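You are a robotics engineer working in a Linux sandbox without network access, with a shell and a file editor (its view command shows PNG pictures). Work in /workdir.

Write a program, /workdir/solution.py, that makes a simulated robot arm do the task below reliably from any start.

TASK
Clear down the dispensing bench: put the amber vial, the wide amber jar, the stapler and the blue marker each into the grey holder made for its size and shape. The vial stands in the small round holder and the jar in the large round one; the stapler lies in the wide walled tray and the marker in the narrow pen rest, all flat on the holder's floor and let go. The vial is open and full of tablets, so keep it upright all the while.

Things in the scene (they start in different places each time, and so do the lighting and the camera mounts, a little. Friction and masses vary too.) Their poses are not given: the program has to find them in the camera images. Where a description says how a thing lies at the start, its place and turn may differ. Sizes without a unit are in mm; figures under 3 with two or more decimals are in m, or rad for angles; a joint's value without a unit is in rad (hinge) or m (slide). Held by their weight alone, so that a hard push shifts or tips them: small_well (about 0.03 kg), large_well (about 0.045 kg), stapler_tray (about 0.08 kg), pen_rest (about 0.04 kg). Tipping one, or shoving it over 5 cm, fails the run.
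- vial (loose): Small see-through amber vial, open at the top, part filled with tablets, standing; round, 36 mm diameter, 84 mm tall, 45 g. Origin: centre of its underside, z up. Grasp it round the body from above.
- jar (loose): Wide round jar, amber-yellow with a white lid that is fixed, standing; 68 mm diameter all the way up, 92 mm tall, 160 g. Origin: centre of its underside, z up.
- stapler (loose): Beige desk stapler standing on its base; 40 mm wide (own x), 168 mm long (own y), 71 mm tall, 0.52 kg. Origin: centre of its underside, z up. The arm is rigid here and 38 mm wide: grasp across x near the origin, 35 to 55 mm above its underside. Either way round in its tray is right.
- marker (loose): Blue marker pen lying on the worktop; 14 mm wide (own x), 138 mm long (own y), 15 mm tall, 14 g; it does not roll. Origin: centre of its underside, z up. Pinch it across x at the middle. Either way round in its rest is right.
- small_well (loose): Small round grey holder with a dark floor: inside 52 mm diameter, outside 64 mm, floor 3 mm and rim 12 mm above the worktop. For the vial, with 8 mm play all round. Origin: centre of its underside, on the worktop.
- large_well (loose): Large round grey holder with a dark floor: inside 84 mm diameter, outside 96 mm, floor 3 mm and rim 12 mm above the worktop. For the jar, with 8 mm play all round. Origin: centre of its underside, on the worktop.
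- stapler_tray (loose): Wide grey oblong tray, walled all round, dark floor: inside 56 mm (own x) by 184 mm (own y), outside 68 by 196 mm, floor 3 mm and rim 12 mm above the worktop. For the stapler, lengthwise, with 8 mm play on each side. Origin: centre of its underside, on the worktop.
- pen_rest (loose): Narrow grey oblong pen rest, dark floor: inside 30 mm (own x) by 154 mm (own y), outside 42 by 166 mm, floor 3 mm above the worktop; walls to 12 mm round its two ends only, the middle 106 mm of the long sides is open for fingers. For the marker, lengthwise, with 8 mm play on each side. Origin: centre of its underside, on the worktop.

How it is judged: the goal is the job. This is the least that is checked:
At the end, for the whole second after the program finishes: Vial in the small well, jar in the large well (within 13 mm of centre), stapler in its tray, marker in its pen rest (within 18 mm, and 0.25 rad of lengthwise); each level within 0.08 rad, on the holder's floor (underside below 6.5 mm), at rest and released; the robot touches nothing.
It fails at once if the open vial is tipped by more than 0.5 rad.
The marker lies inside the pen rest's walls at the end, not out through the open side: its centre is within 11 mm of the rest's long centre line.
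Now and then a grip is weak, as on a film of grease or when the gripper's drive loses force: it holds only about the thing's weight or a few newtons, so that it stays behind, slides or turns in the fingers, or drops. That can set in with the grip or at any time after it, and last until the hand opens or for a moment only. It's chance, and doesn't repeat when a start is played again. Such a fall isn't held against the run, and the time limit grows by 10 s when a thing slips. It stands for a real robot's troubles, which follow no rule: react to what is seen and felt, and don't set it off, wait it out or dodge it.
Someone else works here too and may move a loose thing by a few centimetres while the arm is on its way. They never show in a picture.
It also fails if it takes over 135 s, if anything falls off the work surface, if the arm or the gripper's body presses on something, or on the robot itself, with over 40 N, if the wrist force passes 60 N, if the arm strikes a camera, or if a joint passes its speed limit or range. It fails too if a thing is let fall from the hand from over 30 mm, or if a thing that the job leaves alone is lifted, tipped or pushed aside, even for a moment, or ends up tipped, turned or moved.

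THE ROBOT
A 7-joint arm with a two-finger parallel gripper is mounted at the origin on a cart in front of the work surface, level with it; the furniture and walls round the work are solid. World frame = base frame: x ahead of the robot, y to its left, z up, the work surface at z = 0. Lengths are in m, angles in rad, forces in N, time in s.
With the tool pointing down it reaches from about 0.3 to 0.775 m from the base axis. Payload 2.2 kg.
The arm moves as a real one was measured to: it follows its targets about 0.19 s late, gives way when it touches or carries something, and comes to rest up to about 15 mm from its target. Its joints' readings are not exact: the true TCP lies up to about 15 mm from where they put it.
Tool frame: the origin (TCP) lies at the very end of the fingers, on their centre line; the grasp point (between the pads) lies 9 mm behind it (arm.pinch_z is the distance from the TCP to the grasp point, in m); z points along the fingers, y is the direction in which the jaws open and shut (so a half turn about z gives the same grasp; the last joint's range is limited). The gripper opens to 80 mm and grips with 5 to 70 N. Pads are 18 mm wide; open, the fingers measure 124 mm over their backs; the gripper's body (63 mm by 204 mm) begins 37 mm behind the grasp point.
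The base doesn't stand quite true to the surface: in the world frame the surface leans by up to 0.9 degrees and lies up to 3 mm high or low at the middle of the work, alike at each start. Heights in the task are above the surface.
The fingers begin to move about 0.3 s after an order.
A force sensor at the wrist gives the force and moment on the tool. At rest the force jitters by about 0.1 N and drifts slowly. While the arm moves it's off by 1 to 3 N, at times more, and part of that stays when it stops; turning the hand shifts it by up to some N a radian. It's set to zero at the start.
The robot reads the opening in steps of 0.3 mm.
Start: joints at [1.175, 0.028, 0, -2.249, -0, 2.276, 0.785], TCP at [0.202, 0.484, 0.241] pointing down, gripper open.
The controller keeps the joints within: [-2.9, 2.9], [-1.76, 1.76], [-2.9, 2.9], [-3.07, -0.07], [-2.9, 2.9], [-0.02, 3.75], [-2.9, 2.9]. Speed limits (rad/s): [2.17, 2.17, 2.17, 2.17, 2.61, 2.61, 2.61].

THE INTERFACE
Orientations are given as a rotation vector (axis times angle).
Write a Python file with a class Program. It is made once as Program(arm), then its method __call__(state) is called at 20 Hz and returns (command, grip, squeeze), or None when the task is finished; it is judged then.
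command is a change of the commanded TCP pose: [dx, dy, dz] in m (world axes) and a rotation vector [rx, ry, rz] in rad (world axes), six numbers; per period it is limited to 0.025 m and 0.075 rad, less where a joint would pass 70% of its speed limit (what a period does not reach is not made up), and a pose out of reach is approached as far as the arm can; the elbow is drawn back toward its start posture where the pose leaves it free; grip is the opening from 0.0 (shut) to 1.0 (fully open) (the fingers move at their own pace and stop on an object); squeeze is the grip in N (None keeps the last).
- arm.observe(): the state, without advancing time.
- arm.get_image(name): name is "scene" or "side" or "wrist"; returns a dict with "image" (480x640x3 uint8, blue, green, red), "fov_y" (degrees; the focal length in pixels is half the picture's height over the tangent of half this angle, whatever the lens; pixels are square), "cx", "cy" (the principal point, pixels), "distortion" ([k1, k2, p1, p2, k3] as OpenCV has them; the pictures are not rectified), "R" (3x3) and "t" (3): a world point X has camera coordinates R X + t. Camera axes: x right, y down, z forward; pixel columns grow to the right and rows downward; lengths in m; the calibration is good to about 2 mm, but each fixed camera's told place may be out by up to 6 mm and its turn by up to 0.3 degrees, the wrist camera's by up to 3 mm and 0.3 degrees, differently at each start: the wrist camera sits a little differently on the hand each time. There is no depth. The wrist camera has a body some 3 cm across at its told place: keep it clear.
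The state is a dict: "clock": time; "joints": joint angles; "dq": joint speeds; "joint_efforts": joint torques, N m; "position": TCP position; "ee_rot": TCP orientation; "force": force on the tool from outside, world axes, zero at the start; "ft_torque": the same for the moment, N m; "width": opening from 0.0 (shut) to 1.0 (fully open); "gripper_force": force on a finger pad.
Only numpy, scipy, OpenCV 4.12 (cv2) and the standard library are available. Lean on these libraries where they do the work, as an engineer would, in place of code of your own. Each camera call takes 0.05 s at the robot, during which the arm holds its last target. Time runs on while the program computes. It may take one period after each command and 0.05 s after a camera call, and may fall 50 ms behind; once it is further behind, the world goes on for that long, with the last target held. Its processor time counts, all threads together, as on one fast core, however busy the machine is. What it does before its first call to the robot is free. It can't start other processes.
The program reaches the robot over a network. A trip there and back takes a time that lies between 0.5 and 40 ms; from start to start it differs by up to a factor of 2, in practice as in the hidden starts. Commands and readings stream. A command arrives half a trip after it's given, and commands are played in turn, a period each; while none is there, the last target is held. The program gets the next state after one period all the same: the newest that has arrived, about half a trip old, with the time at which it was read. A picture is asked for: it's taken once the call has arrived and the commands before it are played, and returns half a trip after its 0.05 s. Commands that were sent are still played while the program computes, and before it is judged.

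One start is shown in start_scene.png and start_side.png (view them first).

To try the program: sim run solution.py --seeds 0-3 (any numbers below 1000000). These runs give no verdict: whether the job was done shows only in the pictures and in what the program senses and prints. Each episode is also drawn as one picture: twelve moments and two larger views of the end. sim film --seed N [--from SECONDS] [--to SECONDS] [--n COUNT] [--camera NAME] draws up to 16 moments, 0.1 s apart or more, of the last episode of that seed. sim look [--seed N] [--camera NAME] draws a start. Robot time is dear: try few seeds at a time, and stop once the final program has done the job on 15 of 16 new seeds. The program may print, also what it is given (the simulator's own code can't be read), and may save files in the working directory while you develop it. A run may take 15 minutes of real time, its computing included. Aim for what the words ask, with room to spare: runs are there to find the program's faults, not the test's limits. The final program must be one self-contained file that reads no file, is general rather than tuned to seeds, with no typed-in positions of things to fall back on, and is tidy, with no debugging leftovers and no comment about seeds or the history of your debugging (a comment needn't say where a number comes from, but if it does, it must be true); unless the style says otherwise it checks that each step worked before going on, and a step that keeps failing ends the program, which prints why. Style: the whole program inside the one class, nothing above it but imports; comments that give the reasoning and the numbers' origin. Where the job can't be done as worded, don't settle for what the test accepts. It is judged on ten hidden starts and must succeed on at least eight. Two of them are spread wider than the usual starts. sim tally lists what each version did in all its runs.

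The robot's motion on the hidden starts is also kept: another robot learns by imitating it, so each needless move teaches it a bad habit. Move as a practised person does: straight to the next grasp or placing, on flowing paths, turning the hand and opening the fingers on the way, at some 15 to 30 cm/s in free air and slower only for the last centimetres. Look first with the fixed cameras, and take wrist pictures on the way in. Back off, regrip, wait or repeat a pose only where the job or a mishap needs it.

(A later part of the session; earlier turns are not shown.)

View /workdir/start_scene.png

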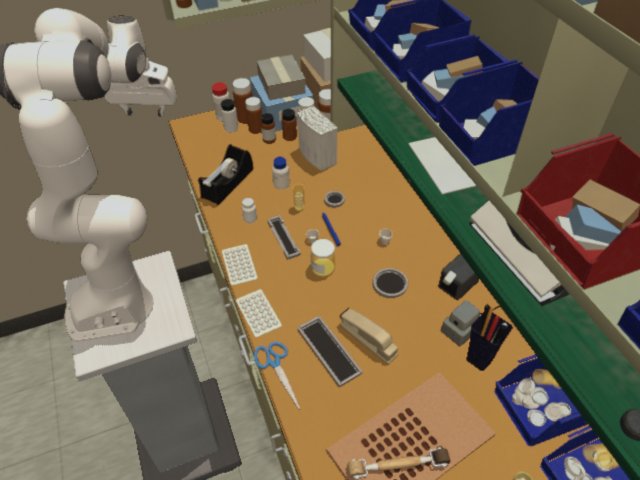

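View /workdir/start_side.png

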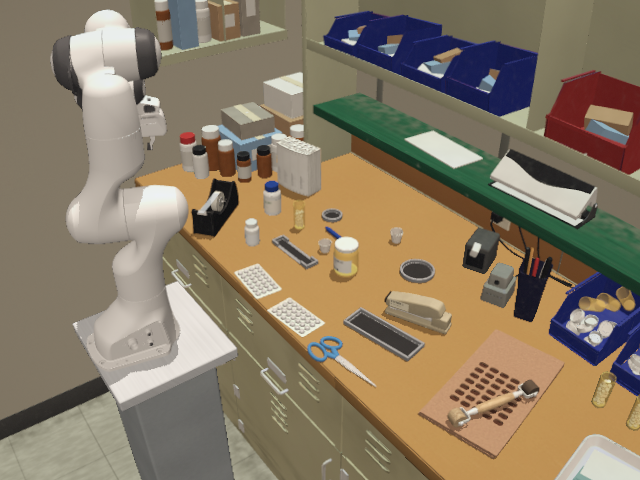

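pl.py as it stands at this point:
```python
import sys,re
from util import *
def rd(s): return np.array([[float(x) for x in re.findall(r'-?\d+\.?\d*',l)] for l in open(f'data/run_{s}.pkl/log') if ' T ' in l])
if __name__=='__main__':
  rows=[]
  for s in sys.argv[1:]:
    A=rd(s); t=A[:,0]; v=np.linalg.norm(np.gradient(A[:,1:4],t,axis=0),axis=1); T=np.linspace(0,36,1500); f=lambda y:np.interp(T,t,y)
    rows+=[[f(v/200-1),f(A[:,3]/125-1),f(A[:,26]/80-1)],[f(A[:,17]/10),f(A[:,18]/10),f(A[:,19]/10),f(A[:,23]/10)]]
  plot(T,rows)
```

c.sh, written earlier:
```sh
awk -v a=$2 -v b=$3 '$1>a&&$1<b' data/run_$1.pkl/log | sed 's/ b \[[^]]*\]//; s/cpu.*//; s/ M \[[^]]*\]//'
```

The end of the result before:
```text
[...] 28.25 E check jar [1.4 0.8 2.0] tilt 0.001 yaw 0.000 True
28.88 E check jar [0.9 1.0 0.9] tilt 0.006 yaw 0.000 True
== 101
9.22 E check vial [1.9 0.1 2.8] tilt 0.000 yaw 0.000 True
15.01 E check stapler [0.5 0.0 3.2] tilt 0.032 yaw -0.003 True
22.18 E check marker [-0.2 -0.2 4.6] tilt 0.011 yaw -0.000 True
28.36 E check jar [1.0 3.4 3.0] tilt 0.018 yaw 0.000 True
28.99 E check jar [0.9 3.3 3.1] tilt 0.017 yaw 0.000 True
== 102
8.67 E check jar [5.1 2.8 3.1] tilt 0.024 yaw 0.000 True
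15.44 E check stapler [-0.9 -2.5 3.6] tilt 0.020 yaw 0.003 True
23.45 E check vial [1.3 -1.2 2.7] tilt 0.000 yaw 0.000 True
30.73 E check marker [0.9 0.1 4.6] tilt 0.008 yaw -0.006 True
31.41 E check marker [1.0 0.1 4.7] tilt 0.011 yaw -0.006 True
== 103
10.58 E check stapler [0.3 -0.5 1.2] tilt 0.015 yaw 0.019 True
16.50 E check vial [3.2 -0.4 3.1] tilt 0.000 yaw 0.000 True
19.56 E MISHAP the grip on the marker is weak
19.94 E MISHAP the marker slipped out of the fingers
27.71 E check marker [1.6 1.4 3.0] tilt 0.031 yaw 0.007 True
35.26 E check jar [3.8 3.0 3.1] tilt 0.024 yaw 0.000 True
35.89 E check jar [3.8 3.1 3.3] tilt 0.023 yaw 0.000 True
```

```bash
cd /workdir && bash c.sh 103 19.2 22.5 | awk 'NR<25||!/ T /'; bash c.sh 100 7 9.5 | grep -v ' T '; bash c.sh 102 6.9 8.8; python3 pl.py 100 101 102 103
```

View /workdir/pics/film_101_103.png

View /workdir/a.png

```text
19.21 T [592.9 -334.2 5.4 1330.0 -5.2 1.8] tg [593.1 -335.1 3.5 1332.6] dr [0.0 -0.5 -1.0 1.3] F [-0.0 0.1 0.2] w 23.6/0 g 0.0 
19.26 T [593.0 -334.2 5.4 1330.1 -5.3 1.8] tg [593.1 -335.1 3.5 1332.6] dr [0.1 -0.5 -1.0 1.3] F [-0.0 0.2 0.0] w 18.9/0 g 0.0 
19.31 T [593.0 -334.2 5.4 1330.1 -5.3 1.8] tg [593.1 -335.1 3.5 1332.6] dr [0.1 -0.6 -1.2 1.5] F [-0.4 0.5 0.9] w 14.1/0 g 20.4 
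19.36 e place marker
19.36 T [593.0 -334.2 5.4 1330.1 -5.3 1.6] tg [593.1 -335.1 5.0 1332.6] dr [0.1 -0.7 -1.4 1.8] F [-0.2 0.2 0.5] w 14.1/0 g 20.0 
19.41 T [593.0 -334.2 5.4 1330.1 -5.3 1.4] tg [593.1 -335.1 7.6 1332.6] dr [0.1 -0.6 -1.3 1.7] F [-0.3 0.2 0.4] w 14.1/0 g 20.0 
19.46 T [593.0 -334.2 5.4 1330.1 -5.3 1.3] tg [593.1 -335.1 12.7 1332.6] dr [0.1 -0.5 -1.1 1.6] F [0.0 0.4 0.6] w 14.1/0 g 20.0 
19.51 T [593.0 -334.3 5.4 1330.0 -5.4 1.2] tg [593.1 -334.9 19.7 1332.7] dr [0.0 -0.5 -0.6 1.4] F [-0.0 0.2 0.2] w 14.1/0 g 20.0 
19.56 E MISHAP the grip on the marker is weak
19.56 e put_back marker
19.56 T [593.1 -334.3 5.6 1330.0 -5.3 1.0] tg [593.1 -334.9 19.7 1332.7] dr [-0.0 -0.4 0.2 1.4] F [-0.3 0.3 -0.3] w 14.3/0 g 3.6 
19.61 T [593.5 -334.5 6.4 1330.0 -5.1 -0.1] tg [593.1 -334.9 19.7 1332.7] dr [-0.4 -0.2 1.1 1.3] F [-0.4 0.3 -0.9] w 14.3/0 g 0.8 
19.66 T [594.4 -334.9 8.7 1330.1 -4.3 -3.1] tg [593.1 -334.9 19.7 1332.7] dr [-1.2 0.2 1.1 1.2] F [-0.5 0.2 -0.9] w 14.3/0 g 0.6 
19.71 T [595.5 -335.5 12.0 1330.2 -3.6 -6.4] tg [593.1 -334.9 19.7 1332.7] dr [-2.0 0.7 0.7 1.2] F [0.2 0.4 0.4] w 14.3/0 g 0.6 
19.76 T [596.6 -336.1 14.9 1330.3 -2.6 -10.4] tg [593.1 -334.9 19.7 1332.7] dr [-2.8 1.1 1.0 1.2] F [0.2 -0.2 0.4] w 14.3/0 g 0.6 
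19.81 H 25 [-0.9 0.0 5.9] [6.0 -0.0] None 0.00/0.47 0.13/0.52 0.44/0.57 0.00/0.48 0.00/0.48 0.05/0.51 0.00/0.49
19.81 T [597.3 -336.4 16.6 1330.4 -2.0 -12.8] tg [593.1 -334.9 18.4 1332.7] dr [-3.0 1.2 0.9 1.2] F [0.2 -0.1 0.4] w 10.1/0 g 0.0 
19.94 E MISHAP the marker slipped out of the fingers
19.94 e let_go marker
19.94 T [597.5 -336.5 17.3 1330.4 -1.8 -13.5] tg [593.1 -334.9 18.4 1332.7] dr [-3.1 1.1 2.2 1.6] F [0.0 0.3 0.0] w 0.5/36 g 0.0 
19.99 T [597.5 -336.5 17.3 1330.5 -1.7 -13.3] tg [593.1 -334.9 18.4 1332.7] dr [-3.4 1.2 2.2 1.7] F [0.1 0.2 -0.0] w 0.5/36 g 0.0 
20.04 T [597.4 -336.5 17.2 1330.6 -1.7 -13.2] tg [593.1 -334.9 18.4 1332.7] dr [-3.6 1.3 2.2 1.8] F [-0.0 -0.2 0.0] w 0.5/36 g 0.0 
20.09 T [597.3 -336.5 17.0 1330.7 -1.7 -12.9] tg [593.1 -334.9 18.4 1332.7] dr [-3.7 1.4 2.2 1.8] F [0.3 0.1 -0.2] w 0.5/36 g 0.0 
20.14 T [597.2 -336.4 16.9 1330.8 -1.7 -12.6] tg [593.1 -334.9 18.4 1332.7] dr [-3.9 1.5 1.9 1.8] F [0.1 0.0 -0.3] w 0.5/36 g 0.0 
20.34 e look_for marker
21.24 e arrived False
21.49 V 26 wrist marker True [601.9 -338.3 -5.5] [-108.3 24.4 -240.1] d [4.5 -0.9 -5.5] 0.94/1.00 0.94/1.00 0.94/1.00 0.67/1.00 0.50/1.00
21.49 e pick marker
21.88 V 27 wrist marker True [601.8 -338.2 -5.3] [-106.6 25.6 -239.4] d [-0.1 0.1 0.1] 0.78/1.00
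22.26 V 28 wrist marker True [601.7 -338.1 -3.4] [-72.3 19.1 -237.8] d [-0.1 0.1 1.9] 0.92/0.81
7.62 e arrived True
7.62 e let_go vial
8.02 e pick stapler
8.57 v 11 wrist stapler tray True [440.8 -27.4 0.2] [-0.7 -0.1 -41.1] d [-0.0 -1.5 0.1] 0.91/0.34
8.57 V 11 wrist small well True [496.1 152.2 -0.2] [2.3 -1.2 2.5] d [0.6 -0.8 0.0] 0.98/0.71
8.57 V 11 wrist stapler False [560.0 -230.0 0.0] [0.0 0.0 0.0] d [0.0 0.0 0.0]
8.57 V 11 wrist vial True [497.0 150.7 6.3] [-1.2 0.2 773.9] d [0.4 -0.7 3.4] 0.67/1.00
8.57 E check vial [1.1 -1.2 6.7] tilt 0.001 yaw 0.000 True
9.35 v 12 wrist stapler tray True [440.7 -28.7 0.0] [-0.9 -0.2 -37.8] d [0.4 -0.6 -0.1] 0.74/0.84
9.35 v 12 wrist large well True [549.7 -63.5 0.5] [-1.5 0.1 0.9] d [-0.9 -2.1 0.5] 0.93/0.92
9.35 v 12 wrist pen rest True [680.1 1.5 -0.6] [-0.5 2.8 -170.0] d [-0.5 -0.3 0.2] 0.65/0.75
9.35 V 12 wrist stapler False [560.0 -230.0 0.0] [0.0 0.0 0.0] d [0.0 0.0 0.0]
6.97 T [444.2 -65.6 103.9 1395.7 -6.6 -6.9] tg [437.0 -76.5 88.2 1400.0] dr [0.8 -0.3 2.6 3.9] F [-0.7 -0.2 -0.8] w 66.4/0 g 40.0 
7.02 T [441.8 -69.4 99.2 1394.9 -5.5 -4.1] tg [436.7 -77.1 84.0 1400.0] dr [0.3 -0.1 3.4 4.5] F [-0.9 -0.1 -1.8] w 66.4/0 g 40.0 
7.07 T [440.2 -72.2 95.1 1394.0 -4.3 -1.4] tg [436.6 -77.4 80.3 1400.0] dr [-0.2 0.1 3.9 5.0] F [-0.5 -0.1 -2.1] w 66.4/0 g 40.0 
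7.12 T [439.4 -74.0 91.2 1393.5 -3.6 0.0] tg [436.6 -77.6 77.2 1400.0] dr [-0.5 0.1 4.4 5.0] F [0.2 -0.7 -1.1] w 66.4/0 g 40.0 
7.17 T [438.7 -74.9 87.3 1393.7 -3.1 1.2] tg [436.5 -77.7 74.5 1400.0] dr [-0.6 -0.3 4.5 4.1] F [-0.2 -0.1 -1.3] w 66.4/0 g 40.0 
7.22 T [438.0 -75.2 83.4 1394.4 -2.9 2.5] tg [436.5 -77.8 72.1 1400.0] dr [-0.4 -0.8 4.5 2.9] F [0.1 -0.3 -1.4] w 66.4/0 g 40.0 
7.27 T [437.4 -75.2 79.7 1395.3 -2.8 3.8] tg [436.5 -77.8 70.1 1400.0] dr [-0.0 -1.2 4.4 1.8] F [-0.2 0.3 -1.5] w 66.4/0 g 40.0 
7.32 T [436.9 -75.2 76.4 1396.5 -2.9 5.1] tg [436.5 -77.8 68.4 1400.0] dr [0.1 -1.5 3.9 0.9] F [-0.1 0.3 -1.5] w 66.4/0 g 40.0 
7.37 T [436.7 -75.2 73.6 1397.6 -3.2 6.2] tg [436.5 -77.8 66.9 1400.0] dr [0.1 -1.5 3.5 0.3] F [-0.2 0.4 -1.6] w 66.4/0 g 40.0 
7.42 T [436.9 -75.4 71.2 1398.6 -3.8 6.8] tg [436.5 -77.9 65.7 1400.0] dr [-0.2 -1.3 3.0 -0.1] F [-0.3 0.4 -1.5] w 66.4/0 g 40.0 
7.47 T [437.2 -75.6 69.3 1399.5 -4.4 7.0] tg [436.5 -77.9 64.5 1400.0] dr [-0.6 -1.0 2.5 -0.4] F [0.3 0.1 -1.7] w 66.4/0 g 40.0 
7.52 T [437.6 -76.0 67.7 1400.1 -5.2 6.8] tg [436.5 -77.9 64.4 1400.0] dr [-0.9 -0.6 1.9 -0.5] F [-0.0 0.3 -1.5] w 66.4/0 g 40.0 
7.57 e arrived False
7.57 T [438.0 -76.5 66.4 1400.6 -6.1 6.3] tg [436.5 -77.9 63.5 1400.0] dr [-1.1 -0.3 1.4 -0.6] F [-0.2 -0.0 -1.5] w 66.4/0 g 40.0 
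7.62 T [438.8 -77.0 66.1 1400.9 -7.2 4.0] tg [436.5 -77.9 62.6 1400.0] dr [-1.7 -0.1 0.4 -0.7] F [0.6 -0.3 -0.5] w 66.4/0 g 40.0 
7.67 T [439.1 -77.4 66.1 1401.2 -8.3 3.3] tg [436.5 -77.9 61.7 1400.0] dr [-1.7 0.1 -0.6 -0.8] F [0.2 0.4 -0.2] w 66.4/0 g 40.0 
7.72 e let_go jar
7.72 T [439.1 -77.7 66.1 1401.1 -9.2 2.9] tg [436.5 -77.9 66.1 1400.0] dr [-1.5 0.2 -1.4 -0.6] F [-0.4 0.2 1.7] w 66.4/80 g 40.0 
7.77 T [439.3 -77.9 66.1 1401.0 -10.3 1.8] tg [436.5 -77.9 66.1 1400.0] dr [-1.9 0.2 -2.1 -0.6] F [-0.4 0.5 1.9] w 66.4/80 g 40.0 
7.82 T [439.5 -78.0 66.1 1401.0 -11.2 0.7] tg [436.5 -77.9 66.1 1400.0] dr [-2.3 0.2 -2.4 -0.7] F [-0.6 0.2 2.8] w 66.4/80 g 40.0 
7.87 T [439.5 -78.1 66.1 1400.4 -11.7 0.6] tg [436.5 -77.9 66.1 1400.0] dr [-2.6 0.3 -2.6 -0.2] F [-0.0 0.7 2.6] w 66.4/80 g 40.0 
7.92 T [439.5 -78.2 66.2 1400.2 -11.7 0.6] tg [436.5 -77.9 66.1 1400.0] dr [-2.8 0.4 -2.5 -0.1] F [0.1 0.4 0.8] w 66.4/80 g 40.0 
7.97 T [439.5 -78.2 66.2 1400.3 -11.7 0.6] tg [436.5 -77.9 66.1 1400.0] dr [-2.9 0.3 -1.3 -0.3] F [0.2 0.5 1.1] w 66.4/80 g 40.0 
8.02 T [439.5 -78.1 66.2 1400.4 -11.8 0.6] tg [436.5 -77.9 66.1 1400.0] dr [-3.0 0.2 -0.9 -0.4] F [0.2 0.1 0.9] w 66.4/80 g 40.0 
8.07 T [439.6 -78.0 66.2 1400.5 -12.0 0.6] tg [436.5 -77.9 66.1 1400.0] dr [-3.0 0.2 -0.5 -0.5] F [0.1 -0.1 0.8] w 67.1/80 g 2.5 
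8.12 e pick stapler
8.12 T [439.5 -78.0 66.1 1400.4 -12.3 0.7] tg [436.5 -77.9 67.5 1400.0] dr [-3.0 0.1 -0.0 -0.4] F [0.2 0.0 -0.0] w 70.4/80 g 0.0 
8.17 T [439.5 -78.0 66.1 1400.2 -12.6 0.7] tg [436.5 -77.9 70.2 1400.0] dr [-2.4 0.1 0.0 -0.2] F [0.1 -0.0 -0.2] w 74.7/80 g 0.0 
8.22 T [439.5 -77.9 66.1 1400.0 -13.1 0.8] tg [436.5 -77.9 75.3 1400.0] dr [-1.9 0.0 0.2 0.1] F [0.2 -0.1 0.1] w 78.2/80 g 0.0 
8.27 T [439.5 -78.0 66.1 1399.7 -13.4 0.6] tg [436.5 -77.9 82.3 1400.0] dr [-1.6 0.1 0.4 0.4] F [-0.1 0.2 -0.2] w 79.5/80 g 0.0 
8.32 T [439.6 -78.1 66.7 1399.5 -13.6 -0.2] tg [436.5 -77.9 91.4 1400.0] dr [-1.5 0.2 0.7 0.5] F [0.6 0.1 -0.3] w 79.7/80 g 0.0 
8.37 T [439.5 -78.0 68.3 1401.6 -13.7 -0.1] tg [436.7 -78.2 101.2 1400.4] dr [-1.4 0.1 1.0 -1.7] F [0.3 0.1 -0.9] w 80.0/80 g 0.0 
8.42 T [439.1 -77.7 71.6 1404.8 -14.1 1.5] tg [437.3 -79.2 109.1 1401.9] dr [-1.1 -0.3 1.0 -4.6] F [-0.0 0.2 -1.4] w 80.0/80 g 0.0 
8.47 T [438.9 -77.1 77.0 1407.9 -14.9 3.9] tg [438.5 -81.3 114.7 1405.0] dr [-1.0 -0.8 0.5 -6.6] F [-0.1 0.1 -1.6] w 80.0/80 g 0.0 
8.52 T [438.9 -76.5 84.8 1410.4 -16.0 6.5] tg [440.4 -84.7 118.7 1410.0] dr [-1.1 -1.3 -0.8 -7.6] F [-0.9 0.7 -1.8] w 80.0/80 g 0.0 
8.57 T [439.3 -76.1 94.0 1412.0 -17.7 7.7] tg [443.5 -90.2 121.9 1418.0] dr [-1.4 -1.8 -2.5 -7.3] F [-0.0 0.2 -0.7] w 80.0/80 g 0.0 
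8.62 T [440.1 -76.3 103.0 1415.1 -19.7 6.1] tg [447.8 -97.6 124.6 1429.0] dr [-1.7 -2.0 -3.7 -8.2] F [-0.3 0.4 1.1] w 80.0/80 g 0.0 
8.67 V 11 wrist large well True [434.9 -78.3 0.2] [0.8 -0.4 0.5] d [-1.4 0.7 0.1] 0.98/0.58
8.67 v 11 wrist small well True [537.3 -122.3 0.1] [0.9 0.3 -2.1] d [-0.0 -0.3 0.0] 0.98/0.82
8.67 V 11 wrist stapler False [554.0 -284.0 0.0] [0.0 0.0 130.9] d [0.0 0.0 0.0]
8.67 V 11 wrist jar True [439.8 -75.4 3.3] [24.0 2.1 4.2] d [1.1 3.6 0.2] 0.99/1.00
8.67 E check jar [5.1 2.8 3.1] tilt 0.024 yaw 0.000 True
8.67 T [441.2 -77.6 110.9 1416.6 -20.9 3.2] tg [453.1 -106.9 127.1 1442.5] dr [-2.0 -1.9 -4.4 -6.8] F [-0.9 1.3 1.1] w 80.0/62 g 0.0
```

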